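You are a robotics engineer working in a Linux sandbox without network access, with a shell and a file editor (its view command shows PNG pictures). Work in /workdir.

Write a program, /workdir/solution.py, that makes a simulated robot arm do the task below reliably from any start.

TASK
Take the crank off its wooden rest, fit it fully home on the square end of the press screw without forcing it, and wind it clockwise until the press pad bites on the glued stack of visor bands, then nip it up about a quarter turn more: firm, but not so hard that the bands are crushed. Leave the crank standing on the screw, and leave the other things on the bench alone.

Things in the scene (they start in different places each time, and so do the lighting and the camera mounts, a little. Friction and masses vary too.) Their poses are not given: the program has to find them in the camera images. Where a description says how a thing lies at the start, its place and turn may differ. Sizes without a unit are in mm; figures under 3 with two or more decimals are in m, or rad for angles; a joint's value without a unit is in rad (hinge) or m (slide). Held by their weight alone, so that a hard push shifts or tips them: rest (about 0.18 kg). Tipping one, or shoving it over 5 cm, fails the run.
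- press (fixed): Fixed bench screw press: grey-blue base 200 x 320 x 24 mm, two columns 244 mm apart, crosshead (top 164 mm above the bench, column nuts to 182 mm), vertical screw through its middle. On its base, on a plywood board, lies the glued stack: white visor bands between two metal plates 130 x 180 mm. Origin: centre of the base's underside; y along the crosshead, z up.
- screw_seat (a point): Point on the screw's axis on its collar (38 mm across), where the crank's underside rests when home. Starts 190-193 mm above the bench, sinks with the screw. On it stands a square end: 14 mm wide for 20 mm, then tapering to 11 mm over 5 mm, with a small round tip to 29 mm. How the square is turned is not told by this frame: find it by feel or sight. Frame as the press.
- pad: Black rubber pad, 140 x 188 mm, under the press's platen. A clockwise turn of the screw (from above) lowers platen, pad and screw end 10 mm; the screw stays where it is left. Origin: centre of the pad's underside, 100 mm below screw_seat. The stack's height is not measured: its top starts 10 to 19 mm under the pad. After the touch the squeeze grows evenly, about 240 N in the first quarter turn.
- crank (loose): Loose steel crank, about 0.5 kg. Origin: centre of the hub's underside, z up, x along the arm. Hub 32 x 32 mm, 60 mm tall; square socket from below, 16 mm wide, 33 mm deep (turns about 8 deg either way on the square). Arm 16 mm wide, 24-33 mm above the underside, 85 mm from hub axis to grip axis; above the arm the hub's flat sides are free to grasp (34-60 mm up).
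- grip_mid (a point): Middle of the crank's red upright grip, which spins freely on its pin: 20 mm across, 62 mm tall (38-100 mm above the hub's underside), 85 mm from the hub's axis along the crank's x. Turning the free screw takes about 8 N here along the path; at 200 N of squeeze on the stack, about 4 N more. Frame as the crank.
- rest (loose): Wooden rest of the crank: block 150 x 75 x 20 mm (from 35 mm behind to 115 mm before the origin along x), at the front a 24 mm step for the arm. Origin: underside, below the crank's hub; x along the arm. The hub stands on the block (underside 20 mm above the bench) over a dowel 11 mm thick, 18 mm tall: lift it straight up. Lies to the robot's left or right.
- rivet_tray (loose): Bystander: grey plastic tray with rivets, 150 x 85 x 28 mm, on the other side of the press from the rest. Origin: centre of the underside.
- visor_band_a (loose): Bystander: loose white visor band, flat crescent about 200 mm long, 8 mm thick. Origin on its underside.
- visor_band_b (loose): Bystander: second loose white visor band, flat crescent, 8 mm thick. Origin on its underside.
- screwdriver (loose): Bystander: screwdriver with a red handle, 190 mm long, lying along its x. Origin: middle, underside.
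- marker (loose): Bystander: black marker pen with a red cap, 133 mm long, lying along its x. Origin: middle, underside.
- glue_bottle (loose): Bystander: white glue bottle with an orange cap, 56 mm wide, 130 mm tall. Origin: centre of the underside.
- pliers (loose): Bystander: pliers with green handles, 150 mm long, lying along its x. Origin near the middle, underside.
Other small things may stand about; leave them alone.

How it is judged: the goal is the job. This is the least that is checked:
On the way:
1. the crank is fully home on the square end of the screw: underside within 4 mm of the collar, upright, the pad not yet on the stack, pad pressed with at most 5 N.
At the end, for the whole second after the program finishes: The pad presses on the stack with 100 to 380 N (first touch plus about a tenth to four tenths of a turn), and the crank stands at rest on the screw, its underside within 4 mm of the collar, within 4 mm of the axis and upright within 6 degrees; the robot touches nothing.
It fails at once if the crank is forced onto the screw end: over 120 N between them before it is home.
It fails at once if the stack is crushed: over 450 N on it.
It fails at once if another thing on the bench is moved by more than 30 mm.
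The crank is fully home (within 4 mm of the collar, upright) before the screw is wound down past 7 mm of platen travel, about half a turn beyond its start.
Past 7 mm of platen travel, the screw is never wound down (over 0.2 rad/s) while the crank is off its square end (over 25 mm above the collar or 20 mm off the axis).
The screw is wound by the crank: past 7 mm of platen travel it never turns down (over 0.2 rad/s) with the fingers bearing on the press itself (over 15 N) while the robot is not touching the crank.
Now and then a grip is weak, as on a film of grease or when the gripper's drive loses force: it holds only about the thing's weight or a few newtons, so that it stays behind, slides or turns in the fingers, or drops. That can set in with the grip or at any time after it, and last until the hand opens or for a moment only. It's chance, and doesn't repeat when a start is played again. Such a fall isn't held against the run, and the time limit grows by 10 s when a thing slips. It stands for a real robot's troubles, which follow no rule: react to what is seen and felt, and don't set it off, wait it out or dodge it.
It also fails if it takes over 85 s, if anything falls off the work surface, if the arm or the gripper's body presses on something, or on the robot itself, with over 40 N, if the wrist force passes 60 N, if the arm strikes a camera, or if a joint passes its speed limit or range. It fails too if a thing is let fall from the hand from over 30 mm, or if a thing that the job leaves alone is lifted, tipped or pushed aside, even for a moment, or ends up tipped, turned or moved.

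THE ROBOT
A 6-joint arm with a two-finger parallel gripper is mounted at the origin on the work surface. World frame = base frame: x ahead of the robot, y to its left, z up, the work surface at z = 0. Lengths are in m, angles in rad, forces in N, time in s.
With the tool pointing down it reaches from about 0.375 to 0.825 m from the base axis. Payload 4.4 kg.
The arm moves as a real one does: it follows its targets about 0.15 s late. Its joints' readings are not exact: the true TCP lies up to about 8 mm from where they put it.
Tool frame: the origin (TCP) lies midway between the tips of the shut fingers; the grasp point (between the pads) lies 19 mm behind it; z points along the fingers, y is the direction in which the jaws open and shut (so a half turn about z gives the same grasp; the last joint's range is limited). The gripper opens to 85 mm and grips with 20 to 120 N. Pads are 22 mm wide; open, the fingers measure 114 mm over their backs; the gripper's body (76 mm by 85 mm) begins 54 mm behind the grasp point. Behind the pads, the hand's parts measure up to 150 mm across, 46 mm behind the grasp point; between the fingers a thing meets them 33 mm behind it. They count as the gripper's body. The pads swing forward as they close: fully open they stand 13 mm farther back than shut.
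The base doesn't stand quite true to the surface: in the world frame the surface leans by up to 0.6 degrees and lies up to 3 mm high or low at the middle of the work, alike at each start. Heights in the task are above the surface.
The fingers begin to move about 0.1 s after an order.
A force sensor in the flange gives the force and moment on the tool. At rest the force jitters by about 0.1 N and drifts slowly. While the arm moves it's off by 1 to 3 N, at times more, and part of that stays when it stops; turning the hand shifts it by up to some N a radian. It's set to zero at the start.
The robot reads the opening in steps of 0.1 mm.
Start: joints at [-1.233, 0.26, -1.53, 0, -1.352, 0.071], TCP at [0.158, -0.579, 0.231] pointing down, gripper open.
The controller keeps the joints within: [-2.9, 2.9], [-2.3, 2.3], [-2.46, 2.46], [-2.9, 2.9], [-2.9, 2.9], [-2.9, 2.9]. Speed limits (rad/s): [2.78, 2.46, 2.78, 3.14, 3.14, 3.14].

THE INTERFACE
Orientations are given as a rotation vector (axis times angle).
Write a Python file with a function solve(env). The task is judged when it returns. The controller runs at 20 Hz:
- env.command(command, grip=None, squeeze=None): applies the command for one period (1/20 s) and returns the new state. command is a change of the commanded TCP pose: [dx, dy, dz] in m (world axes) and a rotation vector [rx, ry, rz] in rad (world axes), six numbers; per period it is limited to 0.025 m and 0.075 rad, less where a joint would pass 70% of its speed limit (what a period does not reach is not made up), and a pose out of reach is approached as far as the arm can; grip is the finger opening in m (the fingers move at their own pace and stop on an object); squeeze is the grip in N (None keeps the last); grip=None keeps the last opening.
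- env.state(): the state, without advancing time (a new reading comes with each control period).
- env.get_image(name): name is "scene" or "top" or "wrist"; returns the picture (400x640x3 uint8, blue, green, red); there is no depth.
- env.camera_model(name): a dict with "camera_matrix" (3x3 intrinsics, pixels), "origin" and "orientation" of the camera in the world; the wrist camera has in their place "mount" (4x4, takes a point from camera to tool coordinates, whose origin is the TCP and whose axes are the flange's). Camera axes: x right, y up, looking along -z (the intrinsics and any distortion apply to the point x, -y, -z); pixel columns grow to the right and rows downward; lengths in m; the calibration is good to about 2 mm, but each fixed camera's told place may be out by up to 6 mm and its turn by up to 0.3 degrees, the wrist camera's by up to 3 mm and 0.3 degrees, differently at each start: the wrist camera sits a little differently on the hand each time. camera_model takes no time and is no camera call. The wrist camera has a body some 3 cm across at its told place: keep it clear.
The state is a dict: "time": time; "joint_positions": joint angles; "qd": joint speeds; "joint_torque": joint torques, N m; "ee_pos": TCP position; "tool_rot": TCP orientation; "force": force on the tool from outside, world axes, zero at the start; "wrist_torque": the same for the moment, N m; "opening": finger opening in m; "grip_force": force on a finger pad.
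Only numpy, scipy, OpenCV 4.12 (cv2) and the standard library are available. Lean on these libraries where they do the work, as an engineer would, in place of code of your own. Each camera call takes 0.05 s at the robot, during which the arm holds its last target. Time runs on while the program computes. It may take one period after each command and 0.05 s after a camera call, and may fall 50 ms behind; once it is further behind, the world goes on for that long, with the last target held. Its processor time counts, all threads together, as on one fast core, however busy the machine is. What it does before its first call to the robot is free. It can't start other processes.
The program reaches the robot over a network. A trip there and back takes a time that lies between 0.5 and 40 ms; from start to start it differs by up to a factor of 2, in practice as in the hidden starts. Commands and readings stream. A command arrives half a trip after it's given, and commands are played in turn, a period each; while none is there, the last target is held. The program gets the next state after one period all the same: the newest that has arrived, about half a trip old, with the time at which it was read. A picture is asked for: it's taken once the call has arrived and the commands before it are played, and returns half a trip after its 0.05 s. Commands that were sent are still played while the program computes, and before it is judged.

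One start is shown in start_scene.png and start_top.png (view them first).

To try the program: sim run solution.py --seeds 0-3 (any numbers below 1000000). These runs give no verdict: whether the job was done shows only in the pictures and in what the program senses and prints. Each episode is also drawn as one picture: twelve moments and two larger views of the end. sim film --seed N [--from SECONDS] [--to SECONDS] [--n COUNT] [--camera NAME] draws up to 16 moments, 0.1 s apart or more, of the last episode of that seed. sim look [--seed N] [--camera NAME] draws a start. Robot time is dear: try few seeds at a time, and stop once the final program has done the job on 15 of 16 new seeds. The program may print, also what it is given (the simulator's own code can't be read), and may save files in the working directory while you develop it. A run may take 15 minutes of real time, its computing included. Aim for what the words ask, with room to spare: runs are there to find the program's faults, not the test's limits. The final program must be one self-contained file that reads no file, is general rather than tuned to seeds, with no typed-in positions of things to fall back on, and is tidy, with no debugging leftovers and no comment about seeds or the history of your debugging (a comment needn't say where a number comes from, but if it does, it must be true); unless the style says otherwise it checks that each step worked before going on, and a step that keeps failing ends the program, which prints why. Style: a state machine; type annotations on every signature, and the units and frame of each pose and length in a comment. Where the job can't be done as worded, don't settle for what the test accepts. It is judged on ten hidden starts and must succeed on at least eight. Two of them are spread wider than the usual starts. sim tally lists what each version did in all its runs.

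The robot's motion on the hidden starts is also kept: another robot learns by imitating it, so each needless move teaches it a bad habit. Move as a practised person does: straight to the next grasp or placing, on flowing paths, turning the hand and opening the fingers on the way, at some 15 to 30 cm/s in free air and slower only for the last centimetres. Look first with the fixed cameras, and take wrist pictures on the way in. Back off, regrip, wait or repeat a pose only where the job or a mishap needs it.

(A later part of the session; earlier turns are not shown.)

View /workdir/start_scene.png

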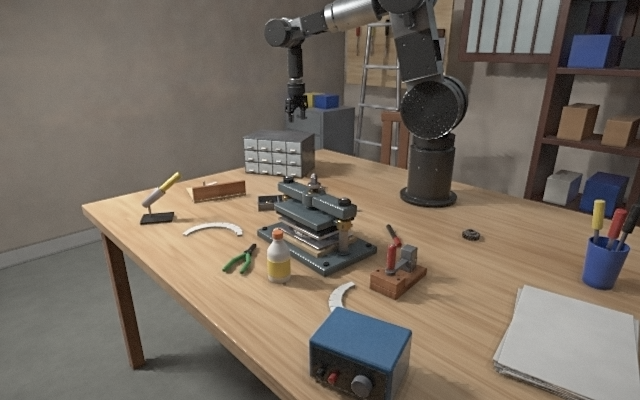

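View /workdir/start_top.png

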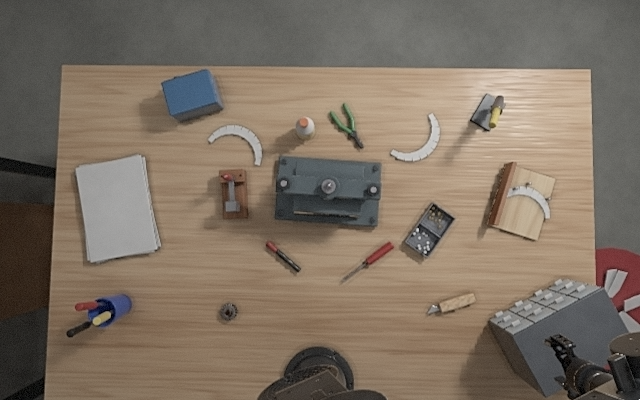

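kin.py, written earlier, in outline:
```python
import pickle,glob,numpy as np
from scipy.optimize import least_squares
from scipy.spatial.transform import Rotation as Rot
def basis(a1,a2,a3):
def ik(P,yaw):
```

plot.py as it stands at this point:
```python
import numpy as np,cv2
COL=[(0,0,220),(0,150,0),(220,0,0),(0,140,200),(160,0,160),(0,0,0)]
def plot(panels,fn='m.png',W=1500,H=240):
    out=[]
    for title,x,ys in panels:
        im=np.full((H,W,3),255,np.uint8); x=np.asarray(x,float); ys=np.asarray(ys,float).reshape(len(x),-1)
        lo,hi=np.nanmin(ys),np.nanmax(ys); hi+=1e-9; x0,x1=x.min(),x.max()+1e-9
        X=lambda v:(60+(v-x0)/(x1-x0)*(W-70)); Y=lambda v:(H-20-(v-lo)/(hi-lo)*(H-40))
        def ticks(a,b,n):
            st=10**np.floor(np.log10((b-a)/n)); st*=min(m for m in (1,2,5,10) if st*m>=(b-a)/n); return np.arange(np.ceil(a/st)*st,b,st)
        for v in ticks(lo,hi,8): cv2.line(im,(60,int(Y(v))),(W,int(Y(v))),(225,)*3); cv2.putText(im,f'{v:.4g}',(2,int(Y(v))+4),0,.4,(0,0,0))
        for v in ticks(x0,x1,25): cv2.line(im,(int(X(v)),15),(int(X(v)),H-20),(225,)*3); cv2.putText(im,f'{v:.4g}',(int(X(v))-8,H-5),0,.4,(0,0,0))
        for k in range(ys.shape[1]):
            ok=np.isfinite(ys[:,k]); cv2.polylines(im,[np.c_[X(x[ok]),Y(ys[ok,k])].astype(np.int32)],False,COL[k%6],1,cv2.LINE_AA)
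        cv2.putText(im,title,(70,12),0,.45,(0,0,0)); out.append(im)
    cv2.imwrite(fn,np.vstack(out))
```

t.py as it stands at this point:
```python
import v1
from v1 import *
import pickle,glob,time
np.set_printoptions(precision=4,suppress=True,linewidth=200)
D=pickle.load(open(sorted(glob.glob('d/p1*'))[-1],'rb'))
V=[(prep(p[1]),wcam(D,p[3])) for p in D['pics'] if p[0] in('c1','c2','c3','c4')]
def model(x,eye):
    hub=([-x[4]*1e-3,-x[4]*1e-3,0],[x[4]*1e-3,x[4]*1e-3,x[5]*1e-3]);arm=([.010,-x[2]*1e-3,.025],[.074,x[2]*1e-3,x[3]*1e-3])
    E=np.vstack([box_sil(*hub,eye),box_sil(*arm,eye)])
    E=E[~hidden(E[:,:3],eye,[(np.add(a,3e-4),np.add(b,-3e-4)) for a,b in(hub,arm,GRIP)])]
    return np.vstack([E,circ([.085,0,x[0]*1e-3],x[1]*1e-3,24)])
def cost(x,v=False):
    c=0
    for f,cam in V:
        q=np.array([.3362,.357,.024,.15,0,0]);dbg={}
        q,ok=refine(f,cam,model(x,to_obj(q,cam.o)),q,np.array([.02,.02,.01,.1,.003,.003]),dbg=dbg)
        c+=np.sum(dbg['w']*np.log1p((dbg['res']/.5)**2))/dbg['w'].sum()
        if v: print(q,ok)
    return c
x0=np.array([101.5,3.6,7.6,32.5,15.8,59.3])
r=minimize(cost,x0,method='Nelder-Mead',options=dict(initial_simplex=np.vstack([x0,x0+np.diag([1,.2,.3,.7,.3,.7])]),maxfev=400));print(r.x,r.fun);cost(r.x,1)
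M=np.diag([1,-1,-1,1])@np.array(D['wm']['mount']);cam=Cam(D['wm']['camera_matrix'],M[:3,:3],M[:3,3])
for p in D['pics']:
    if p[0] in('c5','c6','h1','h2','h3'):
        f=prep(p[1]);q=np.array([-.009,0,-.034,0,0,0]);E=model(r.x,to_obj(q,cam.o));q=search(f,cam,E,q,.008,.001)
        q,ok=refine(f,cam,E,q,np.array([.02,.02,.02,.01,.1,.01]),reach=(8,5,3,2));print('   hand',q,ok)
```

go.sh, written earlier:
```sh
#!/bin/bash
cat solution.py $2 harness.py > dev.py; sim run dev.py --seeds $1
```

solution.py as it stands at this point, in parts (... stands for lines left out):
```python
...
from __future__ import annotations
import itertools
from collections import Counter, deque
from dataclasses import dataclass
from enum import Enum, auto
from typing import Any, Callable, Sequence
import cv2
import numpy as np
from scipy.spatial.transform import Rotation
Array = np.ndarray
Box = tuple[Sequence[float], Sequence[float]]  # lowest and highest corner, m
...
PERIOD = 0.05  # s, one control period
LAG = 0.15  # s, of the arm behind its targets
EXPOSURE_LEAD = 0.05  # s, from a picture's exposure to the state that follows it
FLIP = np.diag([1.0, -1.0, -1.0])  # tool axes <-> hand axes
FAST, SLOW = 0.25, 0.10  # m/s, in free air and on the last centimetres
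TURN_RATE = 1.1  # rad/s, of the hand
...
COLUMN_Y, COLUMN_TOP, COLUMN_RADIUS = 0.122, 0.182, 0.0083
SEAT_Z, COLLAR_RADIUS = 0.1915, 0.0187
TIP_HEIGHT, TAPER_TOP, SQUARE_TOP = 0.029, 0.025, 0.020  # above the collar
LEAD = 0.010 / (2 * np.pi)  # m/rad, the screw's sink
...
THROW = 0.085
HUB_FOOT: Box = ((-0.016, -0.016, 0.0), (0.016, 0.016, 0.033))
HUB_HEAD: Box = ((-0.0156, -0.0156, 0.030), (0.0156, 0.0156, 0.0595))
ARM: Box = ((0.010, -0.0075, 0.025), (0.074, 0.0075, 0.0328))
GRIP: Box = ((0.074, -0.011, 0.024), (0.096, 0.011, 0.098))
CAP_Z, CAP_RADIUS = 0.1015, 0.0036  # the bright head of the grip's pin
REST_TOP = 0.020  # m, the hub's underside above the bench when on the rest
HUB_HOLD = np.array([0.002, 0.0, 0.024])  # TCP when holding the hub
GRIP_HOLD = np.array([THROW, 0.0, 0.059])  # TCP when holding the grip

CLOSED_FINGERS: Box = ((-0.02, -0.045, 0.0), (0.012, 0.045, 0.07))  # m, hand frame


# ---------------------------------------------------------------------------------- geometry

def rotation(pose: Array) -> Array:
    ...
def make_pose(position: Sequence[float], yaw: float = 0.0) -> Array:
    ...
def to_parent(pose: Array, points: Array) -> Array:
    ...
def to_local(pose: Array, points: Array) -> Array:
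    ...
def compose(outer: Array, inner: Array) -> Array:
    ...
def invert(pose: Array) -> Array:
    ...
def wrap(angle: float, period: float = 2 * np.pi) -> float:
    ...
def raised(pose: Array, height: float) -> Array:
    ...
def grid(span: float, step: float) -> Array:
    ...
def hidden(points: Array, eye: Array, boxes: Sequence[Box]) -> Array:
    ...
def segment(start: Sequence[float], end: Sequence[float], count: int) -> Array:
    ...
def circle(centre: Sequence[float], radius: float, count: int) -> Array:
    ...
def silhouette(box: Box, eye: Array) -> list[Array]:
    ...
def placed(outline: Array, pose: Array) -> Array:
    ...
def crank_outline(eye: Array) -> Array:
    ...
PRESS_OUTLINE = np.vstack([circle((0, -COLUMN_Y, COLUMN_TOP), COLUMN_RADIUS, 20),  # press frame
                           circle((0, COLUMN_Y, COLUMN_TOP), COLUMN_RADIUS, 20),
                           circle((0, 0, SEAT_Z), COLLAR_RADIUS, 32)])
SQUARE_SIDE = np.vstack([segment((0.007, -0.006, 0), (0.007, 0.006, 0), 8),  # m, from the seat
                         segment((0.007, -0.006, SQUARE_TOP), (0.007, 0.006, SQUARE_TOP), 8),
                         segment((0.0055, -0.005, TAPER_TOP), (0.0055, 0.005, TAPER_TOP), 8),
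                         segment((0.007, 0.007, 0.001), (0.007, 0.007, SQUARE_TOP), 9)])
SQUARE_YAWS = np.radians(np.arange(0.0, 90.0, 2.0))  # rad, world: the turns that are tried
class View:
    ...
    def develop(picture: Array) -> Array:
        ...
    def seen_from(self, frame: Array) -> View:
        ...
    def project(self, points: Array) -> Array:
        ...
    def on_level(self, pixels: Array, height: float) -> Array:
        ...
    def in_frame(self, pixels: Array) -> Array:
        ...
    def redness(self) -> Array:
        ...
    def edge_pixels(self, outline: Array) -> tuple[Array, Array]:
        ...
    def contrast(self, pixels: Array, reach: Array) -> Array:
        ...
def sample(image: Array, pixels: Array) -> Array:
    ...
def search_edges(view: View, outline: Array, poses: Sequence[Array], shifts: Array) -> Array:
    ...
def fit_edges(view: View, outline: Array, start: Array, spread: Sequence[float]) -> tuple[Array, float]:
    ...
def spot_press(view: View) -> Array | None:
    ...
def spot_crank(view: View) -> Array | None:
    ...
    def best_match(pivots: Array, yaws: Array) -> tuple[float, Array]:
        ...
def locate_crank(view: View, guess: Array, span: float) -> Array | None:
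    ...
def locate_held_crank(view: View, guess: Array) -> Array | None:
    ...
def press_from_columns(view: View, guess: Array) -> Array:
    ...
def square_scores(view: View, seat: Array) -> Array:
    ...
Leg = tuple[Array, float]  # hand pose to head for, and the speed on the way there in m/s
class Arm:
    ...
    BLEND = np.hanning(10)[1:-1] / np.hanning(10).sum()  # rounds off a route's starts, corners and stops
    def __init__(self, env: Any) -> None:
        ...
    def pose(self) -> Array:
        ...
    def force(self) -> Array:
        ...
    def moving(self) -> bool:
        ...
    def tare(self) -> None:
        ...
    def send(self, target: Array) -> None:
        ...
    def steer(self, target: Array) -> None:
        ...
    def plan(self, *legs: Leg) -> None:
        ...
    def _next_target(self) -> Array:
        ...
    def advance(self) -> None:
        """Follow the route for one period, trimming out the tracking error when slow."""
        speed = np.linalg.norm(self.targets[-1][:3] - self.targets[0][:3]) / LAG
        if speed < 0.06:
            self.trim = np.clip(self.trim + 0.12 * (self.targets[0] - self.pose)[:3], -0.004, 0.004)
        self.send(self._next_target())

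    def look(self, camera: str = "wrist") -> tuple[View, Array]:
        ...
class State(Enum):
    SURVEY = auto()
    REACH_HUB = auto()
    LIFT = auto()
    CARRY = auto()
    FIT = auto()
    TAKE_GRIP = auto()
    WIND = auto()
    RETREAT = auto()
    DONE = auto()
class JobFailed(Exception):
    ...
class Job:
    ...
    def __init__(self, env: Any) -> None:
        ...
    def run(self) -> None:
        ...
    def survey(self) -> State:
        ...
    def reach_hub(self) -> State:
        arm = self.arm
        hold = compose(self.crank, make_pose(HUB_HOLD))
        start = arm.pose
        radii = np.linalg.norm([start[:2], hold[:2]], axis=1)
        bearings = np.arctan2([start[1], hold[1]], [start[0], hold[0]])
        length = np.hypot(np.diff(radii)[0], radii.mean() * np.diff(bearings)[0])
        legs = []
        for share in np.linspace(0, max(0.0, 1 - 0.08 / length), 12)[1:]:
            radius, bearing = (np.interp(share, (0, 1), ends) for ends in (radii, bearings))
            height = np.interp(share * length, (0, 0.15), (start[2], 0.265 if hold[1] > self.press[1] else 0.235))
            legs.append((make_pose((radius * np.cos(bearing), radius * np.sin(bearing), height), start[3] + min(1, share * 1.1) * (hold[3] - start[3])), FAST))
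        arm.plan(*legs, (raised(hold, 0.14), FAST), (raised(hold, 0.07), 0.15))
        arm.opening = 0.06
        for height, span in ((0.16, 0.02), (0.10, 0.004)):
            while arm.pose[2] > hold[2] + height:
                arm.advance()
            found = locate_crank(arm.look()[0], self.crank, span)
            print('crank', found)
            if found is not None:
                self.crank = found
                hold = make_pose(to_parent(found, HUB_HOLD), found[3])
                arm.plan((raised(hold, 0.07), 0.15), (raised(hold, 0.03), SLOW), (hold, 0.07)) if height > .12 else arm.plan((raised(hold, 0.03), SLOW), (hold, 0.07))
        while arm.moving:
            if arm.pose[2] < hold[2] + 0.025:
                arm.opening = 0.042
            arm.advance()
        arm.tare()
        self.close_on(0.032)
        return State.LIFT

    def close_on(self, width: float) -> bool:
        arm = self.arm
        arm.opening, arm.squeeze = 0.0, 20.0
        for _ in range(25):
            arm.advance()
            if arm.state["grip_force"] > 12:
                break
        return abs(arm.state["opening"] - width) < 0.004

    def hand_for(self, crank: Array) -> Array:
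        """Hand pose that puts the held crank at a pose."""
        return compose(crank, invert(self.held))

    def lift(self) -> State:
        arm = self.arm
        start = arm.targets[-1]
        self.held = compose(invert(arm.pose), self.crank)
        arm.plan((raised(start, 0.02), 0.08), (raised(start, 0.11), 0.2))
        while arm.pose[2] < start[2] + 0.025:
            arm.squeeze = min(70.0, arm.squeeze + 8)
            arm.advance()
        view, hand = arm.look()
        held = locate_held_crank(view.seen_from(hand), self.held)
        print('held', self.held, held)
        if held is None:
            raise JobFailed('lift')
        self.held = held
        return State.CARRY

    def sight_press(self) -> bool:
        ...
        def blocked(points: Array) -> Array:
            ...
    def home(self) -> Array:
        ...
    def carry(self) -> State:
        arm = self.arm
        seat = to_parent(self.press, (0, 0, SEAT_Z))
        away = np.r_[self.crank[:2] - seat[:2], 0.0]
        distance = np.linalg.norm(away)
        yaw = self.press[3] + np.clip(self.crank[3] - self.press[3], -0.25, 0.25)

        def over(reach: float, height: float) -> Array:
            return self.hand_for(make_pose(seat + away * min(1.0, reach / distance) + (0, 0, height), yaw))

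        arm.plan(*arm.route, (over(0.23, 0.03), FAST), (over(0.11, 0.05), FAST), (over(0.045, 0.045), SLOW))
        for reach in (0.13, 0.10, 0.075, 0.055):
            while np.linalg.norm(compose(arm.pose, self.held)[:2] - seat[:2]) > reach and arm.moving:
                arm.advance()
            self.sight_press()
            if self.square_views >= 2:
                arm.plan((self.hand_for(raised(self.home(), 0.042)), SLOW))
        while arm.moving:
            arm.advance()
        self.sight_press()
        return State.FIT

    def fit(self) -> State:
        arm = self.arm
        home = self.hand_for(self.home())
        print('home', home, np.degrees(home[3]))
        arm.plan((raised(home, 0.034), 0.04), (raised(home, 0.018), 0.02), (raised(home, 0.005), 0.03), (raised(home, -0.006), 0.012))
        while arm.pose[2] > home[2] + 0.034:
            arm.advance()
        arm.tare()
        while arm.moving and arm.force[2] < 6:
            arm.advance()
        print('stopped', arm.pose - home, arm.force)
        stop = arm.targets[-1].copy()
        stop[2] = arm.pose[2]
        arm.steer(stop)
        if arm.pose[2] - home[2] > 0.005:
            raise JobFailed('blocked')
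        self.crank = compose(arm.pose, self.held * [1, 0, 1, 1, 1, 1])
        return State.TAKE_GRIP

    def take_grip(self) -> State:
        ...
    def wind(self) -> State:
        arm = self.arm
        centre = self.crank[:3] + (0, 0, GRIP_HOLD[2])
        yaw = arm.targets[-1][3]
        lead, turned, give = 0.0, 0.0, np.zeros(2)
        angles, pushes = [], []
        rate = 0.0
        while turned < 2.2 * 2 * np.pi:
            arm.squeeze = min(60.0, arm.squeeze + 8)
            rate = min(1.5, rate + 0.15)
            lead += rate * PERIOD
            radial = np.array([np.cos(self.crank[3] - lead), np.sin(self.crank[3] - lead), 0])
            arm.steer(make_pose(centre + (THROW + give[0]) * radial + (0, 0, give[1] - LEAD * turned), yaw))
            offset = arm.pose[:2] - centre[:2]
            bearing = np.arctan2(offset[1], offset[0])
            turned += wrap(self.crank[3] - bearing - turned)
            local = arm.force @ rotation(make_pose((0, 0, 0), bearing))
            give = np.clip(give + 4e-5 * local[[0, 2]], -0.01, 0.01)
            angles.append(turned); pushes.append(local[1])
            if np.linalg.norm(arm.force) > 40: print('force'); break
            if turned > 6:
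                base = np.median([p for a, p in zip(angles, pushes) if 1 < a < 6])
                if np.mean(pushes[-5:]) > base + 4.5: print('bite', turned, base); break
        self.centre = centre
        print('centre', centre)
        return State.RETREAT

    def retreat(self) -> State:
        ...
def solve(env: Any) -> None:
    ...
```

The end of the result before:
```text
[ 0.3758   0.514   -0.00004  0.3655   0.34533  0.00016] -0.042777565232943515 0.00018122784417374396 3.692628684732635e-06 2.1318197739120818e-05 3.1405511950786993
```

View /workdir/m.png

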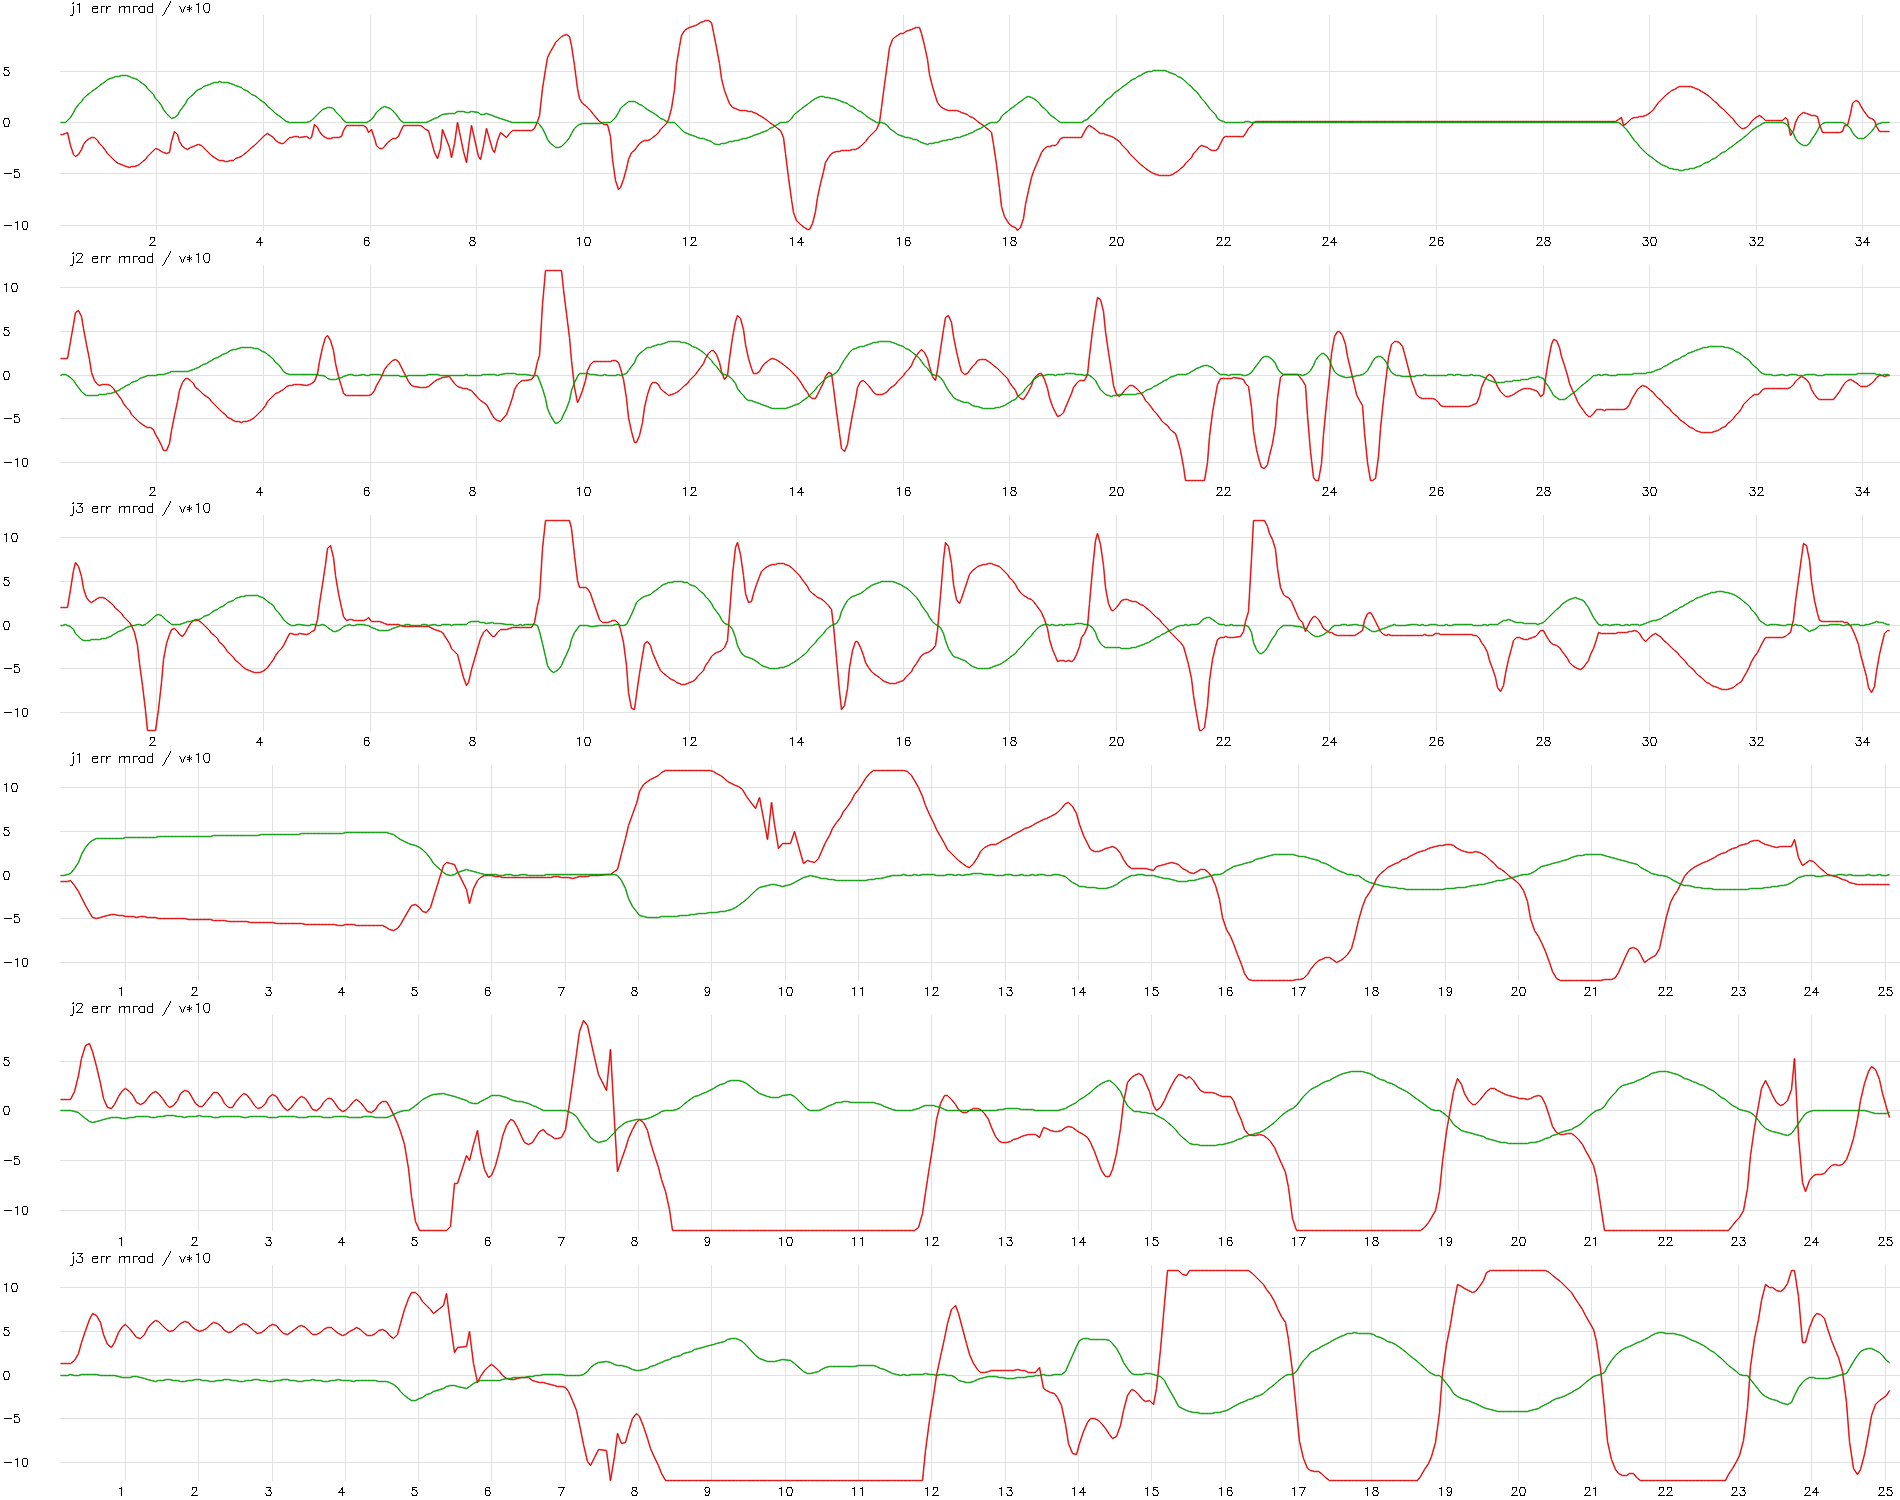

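```bash
cd /workdir; cat > t.py <<'E'
from kin import *
from plot import plot
from solution import rotation
L=pickle.load(open('d/r_7676722.pkl','rb'))['log'];g=lambda k:np.array([l[k] for l in L])
t=g('time');T=g('target');P=np.array([.1581,-.5785,.2307])+np.cumsum(g('cmd')[:,:3],0)
print(np.abs(P-T[:,:3]-g('trim')).max(0))
up=np.array([rotation(p)[:,2] for p in T]);P=P+.3655*(up-[0,0,1])
Q=ik(P,T[:,3]);q=g('joint_positions');m=t>9;pan=[]
for j in (0,1,2,4):
    e=q[:,j]-np.interp(t-.15,t,Q[:,j]);v=np.gradient(q[:,j],t)
    pan.append((f'j{j+1} err mrad / v*30',t[m],np.c_[1e3*e,v*30][m]))
    if j<3: pan.append(('tau',t[m],g('joint_torque')[m,j]))
pan.append(('F',t[m],g('force')[m]))
plot(pan,H=200,W=1900)
E
python3 t.py
```

View /workdir/m.png

```text
[0.00001 0.00003 0.00003]
```

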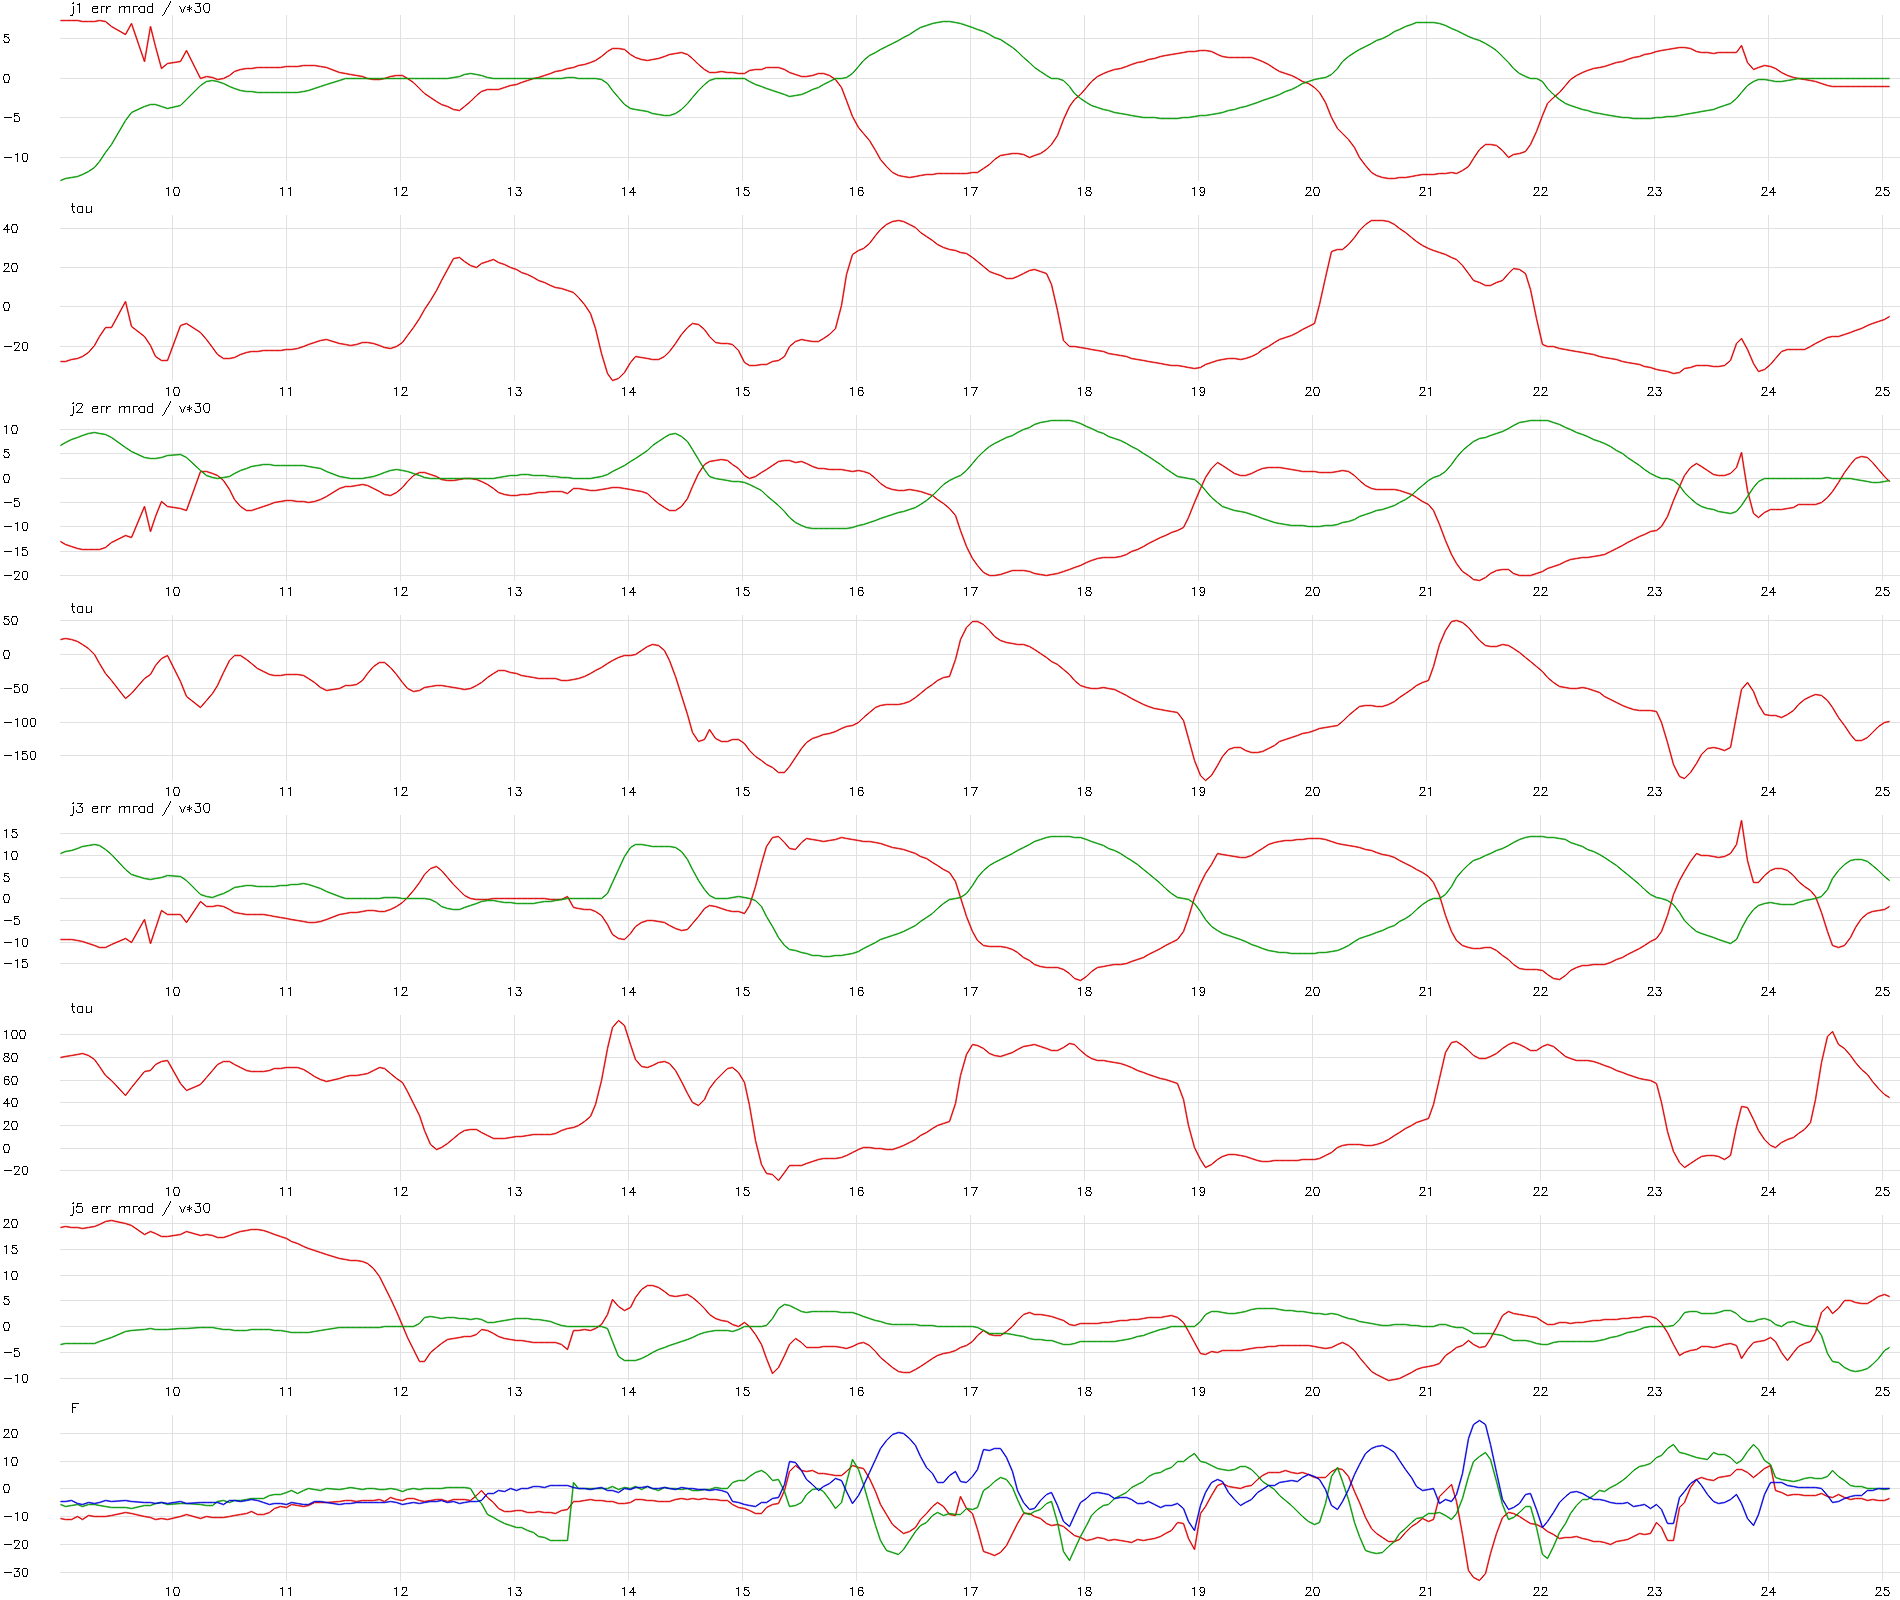

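```bash
cd /workdir; python3 - <<'E'
s=open('solution.py').read()
s=s.replace('''        """Follow the route for one period, trimming out the tracking error when slow."""
        speed = np.linalg.norm(self.targets[-1][:3] - self.targets[0][:3]) / LAG
        if speed < 0.06:
            self.trim = np.clip(self.trim + 0.12 * (self.targets[0] - self.pose)[:3], -0.004, 0.004)
''','''        """Follow the route for one period."""
''')
s=s.replace("THROW, 0.0, 0.059]","THROW, 0.0, 0.062]")
s=s.replace('''        return compose(crank, invert(self.held))
''','''        hand = make_pose(np.zeros(3), crank[3] - self.held[3])
        return hand + make_pose(crank[:3] - to_parent(hand, self.held[:3]))
''')
s=s.replace('''            arm.squeeze = min(70.0, arm.squeeze + 8)
''','''            if arm.pose[2] > start[2] + 0.002:
                arm.squeeze = min(80.0, arm.squeeze + 15)
''')
s=s.replace('''        arm.opening, arm.squeeze = 0.0, 20.0
        for _ in range(25):
            arm.advance()
            if arm.state["grip_force"] > 12:
                break
''','''        arm.opening, arm.squeeze = width + 0.006, 20.0
        for _ in range(25):
            arm.opening = max(0.0, arm.opening - 0.002)
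            arm.advance()
            if arm.state["grip_force"] > 8:
                break
        arm.opening = 0.0
''')
s=s.replace("(over(0.23, 0.03), FAST), (over(0.11, 0.05), FAST), (over(0.045, 0.045), SLOW)","(over(0.23, 0.03), FAST), (over(0.11, 0.062), FAST), (over(0.045, 0.056), SLOW)")
s=s.replace("raised(self.home(), 0.042)), SLOW))","raised(self.home(), 0.046)), SLOW), (self.hand_for(raised(self.home(), 0.038)), 0.025))")
s=s.replace('''        while arm.moving:
            arm.advance()
        self.sight_press()
''','''        while arm.route:
            arm.advance()
        self.sight_press()
''')
i=s.index("        while arm.moving and arm.force[2] < 6:");j=s.index("        if arm.pose[2] - home[2] > 0.005:")
s=s[:i]+'''        while arm.moving and arm.force[2] < 6 + 0.5 * np.linalg.norm(arm.force[:2]):
            side = arm.force[:2]
            arm.trim[:2] += 3e-5 * side * max(0.0, 1 - 1.5 / np.linalg.norm(side))
            arm.advance()
        print('stopped', arm.pose - home, arm.force, arm.trim)
        stop = arm.targets[-1].copy()
        stop[2] = arm.pose[2]
        stop[:3] += arm.trim
        arm.trim[:] = 0
        arm.steer(stop)
'''+s[j:]
i=s.index("        centre = self.crank[:3] + (0, 0, GRIP_HOLD[2])");j=s.index("            angles.append(turned)")
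s=s[:i]+'''        centre = np.r_[self.crank[:2], arm.pose[2]]
        yaw = arm.targets[-1][3]
        outward = np.r_[centre[:2] / np.linalg.norm(centre[:2]), 0]
        axes = np.array([outward, np.cross((0, 0, 1), outward)])
        slack = np.array([0.0025, 0.005 * np.linalg.norm(centre[:2])])
        lead, turned, give = 0.0, 0.0, np.zeros(3)
        angles, pushes = [], []
        rate, first = 0.0, None
        while turned < 2.2 * 2 * np.pi:
            arm.squeeze = min(70.0, arm.squeeze + 10)
            rate = min(1.5, rate + 0.15)
            lead += rate * PERIOD
            radial = np.array([np.cos(self.crank[3] - lead), np.sin(self.crank[3] - lead), 0])
            ahead = np.array([np.sin(self.crank[3] - lead - 0.05), -np.cos(self.crank[3] - lead - 0.05), 0])
            friction = (slack * np.tanh(axes @ ahead / 0.12)) @ axes
            if first is None:
                first = (slack * np.sign(axes @ radial)) @ axes
            arm.steer(make_pose(centre + THROW * radial + give + friction - first - (0, 0, LEAD * turned), yaw))
            offset = arm.pose[:3] - centre
            bearing = np.arctan2(offset[1], offset[0])
            turned += wrap(self.crank[3] - bearing - turned)
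            frame = rotation(make_pose((0, 0, 0), bearing))
            local = arm.force @ frame
            error = np.array([THROW, 0, -LEAD * turned]) - offset @ frame
            give += frame @ ((0.12 * error + 2.5e-5 * local) * [1, 0, 1])
            centre += frame @ (3e-6 * local * [1, 0, 0])
'''+s[j:]
open('solution.py','w').write(s)
E
./go.sh 1-2
```

```text
seed 1: ran (21.08 s, 0.07 s of it while the program computed)
  peaks (forces smoothed over 0.04 s; joint_speed as a share of its limit): {'wrist_N': 40.57, 'joint_speed': 0.21}
  printed:
      0.0 s  SURVEY
      0.1 s  REACH_HUB
    crank [ 0.582  -0.2277  0.0234 -0.2038 -0.0001  0.0008]
    crank [ 0.5819 -0.228   0.0239 -0.2007  0.001   0.0008]
      4.5 s  LIFT
    held [-0.0022  0.0003 -0.0243  0.0003  0.0016  0.0009] [-0.0022  0.0024 -0.0242 -0.0125  0.0094  0.0021]
      5.2 s  CARRY
    no press 0.603448275862069
       square 72.0 0.19
    press [0.6292 0.1109 0.1979] [ 0.1745 -0.0001  0.0007] 0.94 62 held [-0.0021  0.0025 -0.0239 -0.0119  0.0077  0.0027] hand [ 0.614   0.0216  0.2819 -0.0502]
       square 72.0 0.19
    press [0.6292 0.1109 0.1981] [ 0.1744 -0.0001  0.0007] 0.97 67 held [-0.0022  0.0025 -0.0238 -0.0125  0.0093  0.002 ] hand [ 0.615   0.0434  0.273  -0.0551]
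       square 72.0 0.18
    press [0.6288 0.1108 0.1976] [ 0.1737 -0.0001  0.0008] 0.97 72 held [-0.0021  0.0025 -0.0238 -0.0125  0.0079  0.0021] hand [ 0.6173  0.0619  0.2728 -0.0536]
    press [0.6292 0.1112 0.1975] [ 0.1756 -0.0001  0.0007] 0.96 53 held [-0.002   0.0027 -0.0237 -0.0149  0.0074  0.0016] hand [ 0.6285  0.1052  0.2658 -0.2842]
      8.1 s  FIT
    home [ 0.6303  0.108   0.2212 -0.2992  0.      0.    ] -17.14558451032295
    stopped [ 0.0002 -0.0003 -0.0003  0.0005 -0.0018 -0.0004] [-1.8044 -1.5804 24.6701] [0. 0. 0.]
     10.4 s  TAKE_GRIP
    True 0.01936
     11.9 s  WIND
    force
    centre [0.628  0.1083 0.2558]
     18.3 s  RETREAT
    LOG d/r_7914848.pkl
seed 2: ran (12.96 s, 0.08 s of it while the program computed)
  peaks (forces smoothed over 0.04 s; joint_speed as a share of its limit): {'wrist_N': 23.64, 'joint_speed': 0.21}
  printed:
      0.0 s  SURVEY
      0.1 s  REACH_HUB
    crank [ 0.3625  0.2641  0.0229  0.2112  0.0002 -0.0008]
    crank [0.3625 0.2639 0.0231 0.2156 0.0008 0.0004]
      6.4 s  LIFT
    held [-0.0018  0.0002 -0.0244  0.0003  0.0012  0.0002] [-0.0023 -0.     -0.0241 -0.002   0.0124  0.0037]
      7.1 s  CARRY
    press [0.6738 0.0743 0.1966] [-0.1864  0.      0.0004] 0.96 48 held [-0.0017  0.0002 -0.0237 -0.0015  0.0074  0.0036] hand [0.5857 0.1328 0.2777 0.0736]
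    press [0.6744 0.0742 0.1964] [-0.1861  0.      0.    ] 1.0 42 held [-0.0017  0.0001 -0.0239 -0.0017  0.0075  0.0032] hand [0.6056 0.1206 0.2777 0.0733]
    press [0.6743 0.0747 0.1967] [-0.1851  0.      0.0003] 0.98 52 held [-0.0018 -0.     -0.0239 -0.0023  0.0084  0.0019] hand [0.6245 0.1082 0.2759 0.0749]
    press [0.674  0.0751 0.1966] [-0.1848  0.      0.0004] 0.98 54 held [-0.0022 -0.0001 -0.024  -0.0041  0.0119  0.0002] hand [0.641  0.0988 0.2729 0.0726]
    press [0.674  0.0753 0.1969] [-0.1846 -0.      0.0002] 0.91 56 held [-0.002  -0.0001 -0.0239 -0.0046  0.0099 -0.0009] hand [0.6437 0.0965 0.2701 0.0726]
      9.5 s  FIT
    home [0.6759 0.0754 0.2208 0.0046 0.     0.    ] 0.2630251252887813
    stopped [ 0.001  -0.0004  0.0238  0.0002 -0.0043 -0.0004] [ 1.8187  0.8065 18.9097] [0. 0. 0.]
    Stopped: blocked
    LOG d/r_7900751.pkl
seed 1 drawn, picture: /workdir/pics/film_6_1.png
seed 2 drawn, picture: /workdir/pics/film_6_2.png
2 run
```

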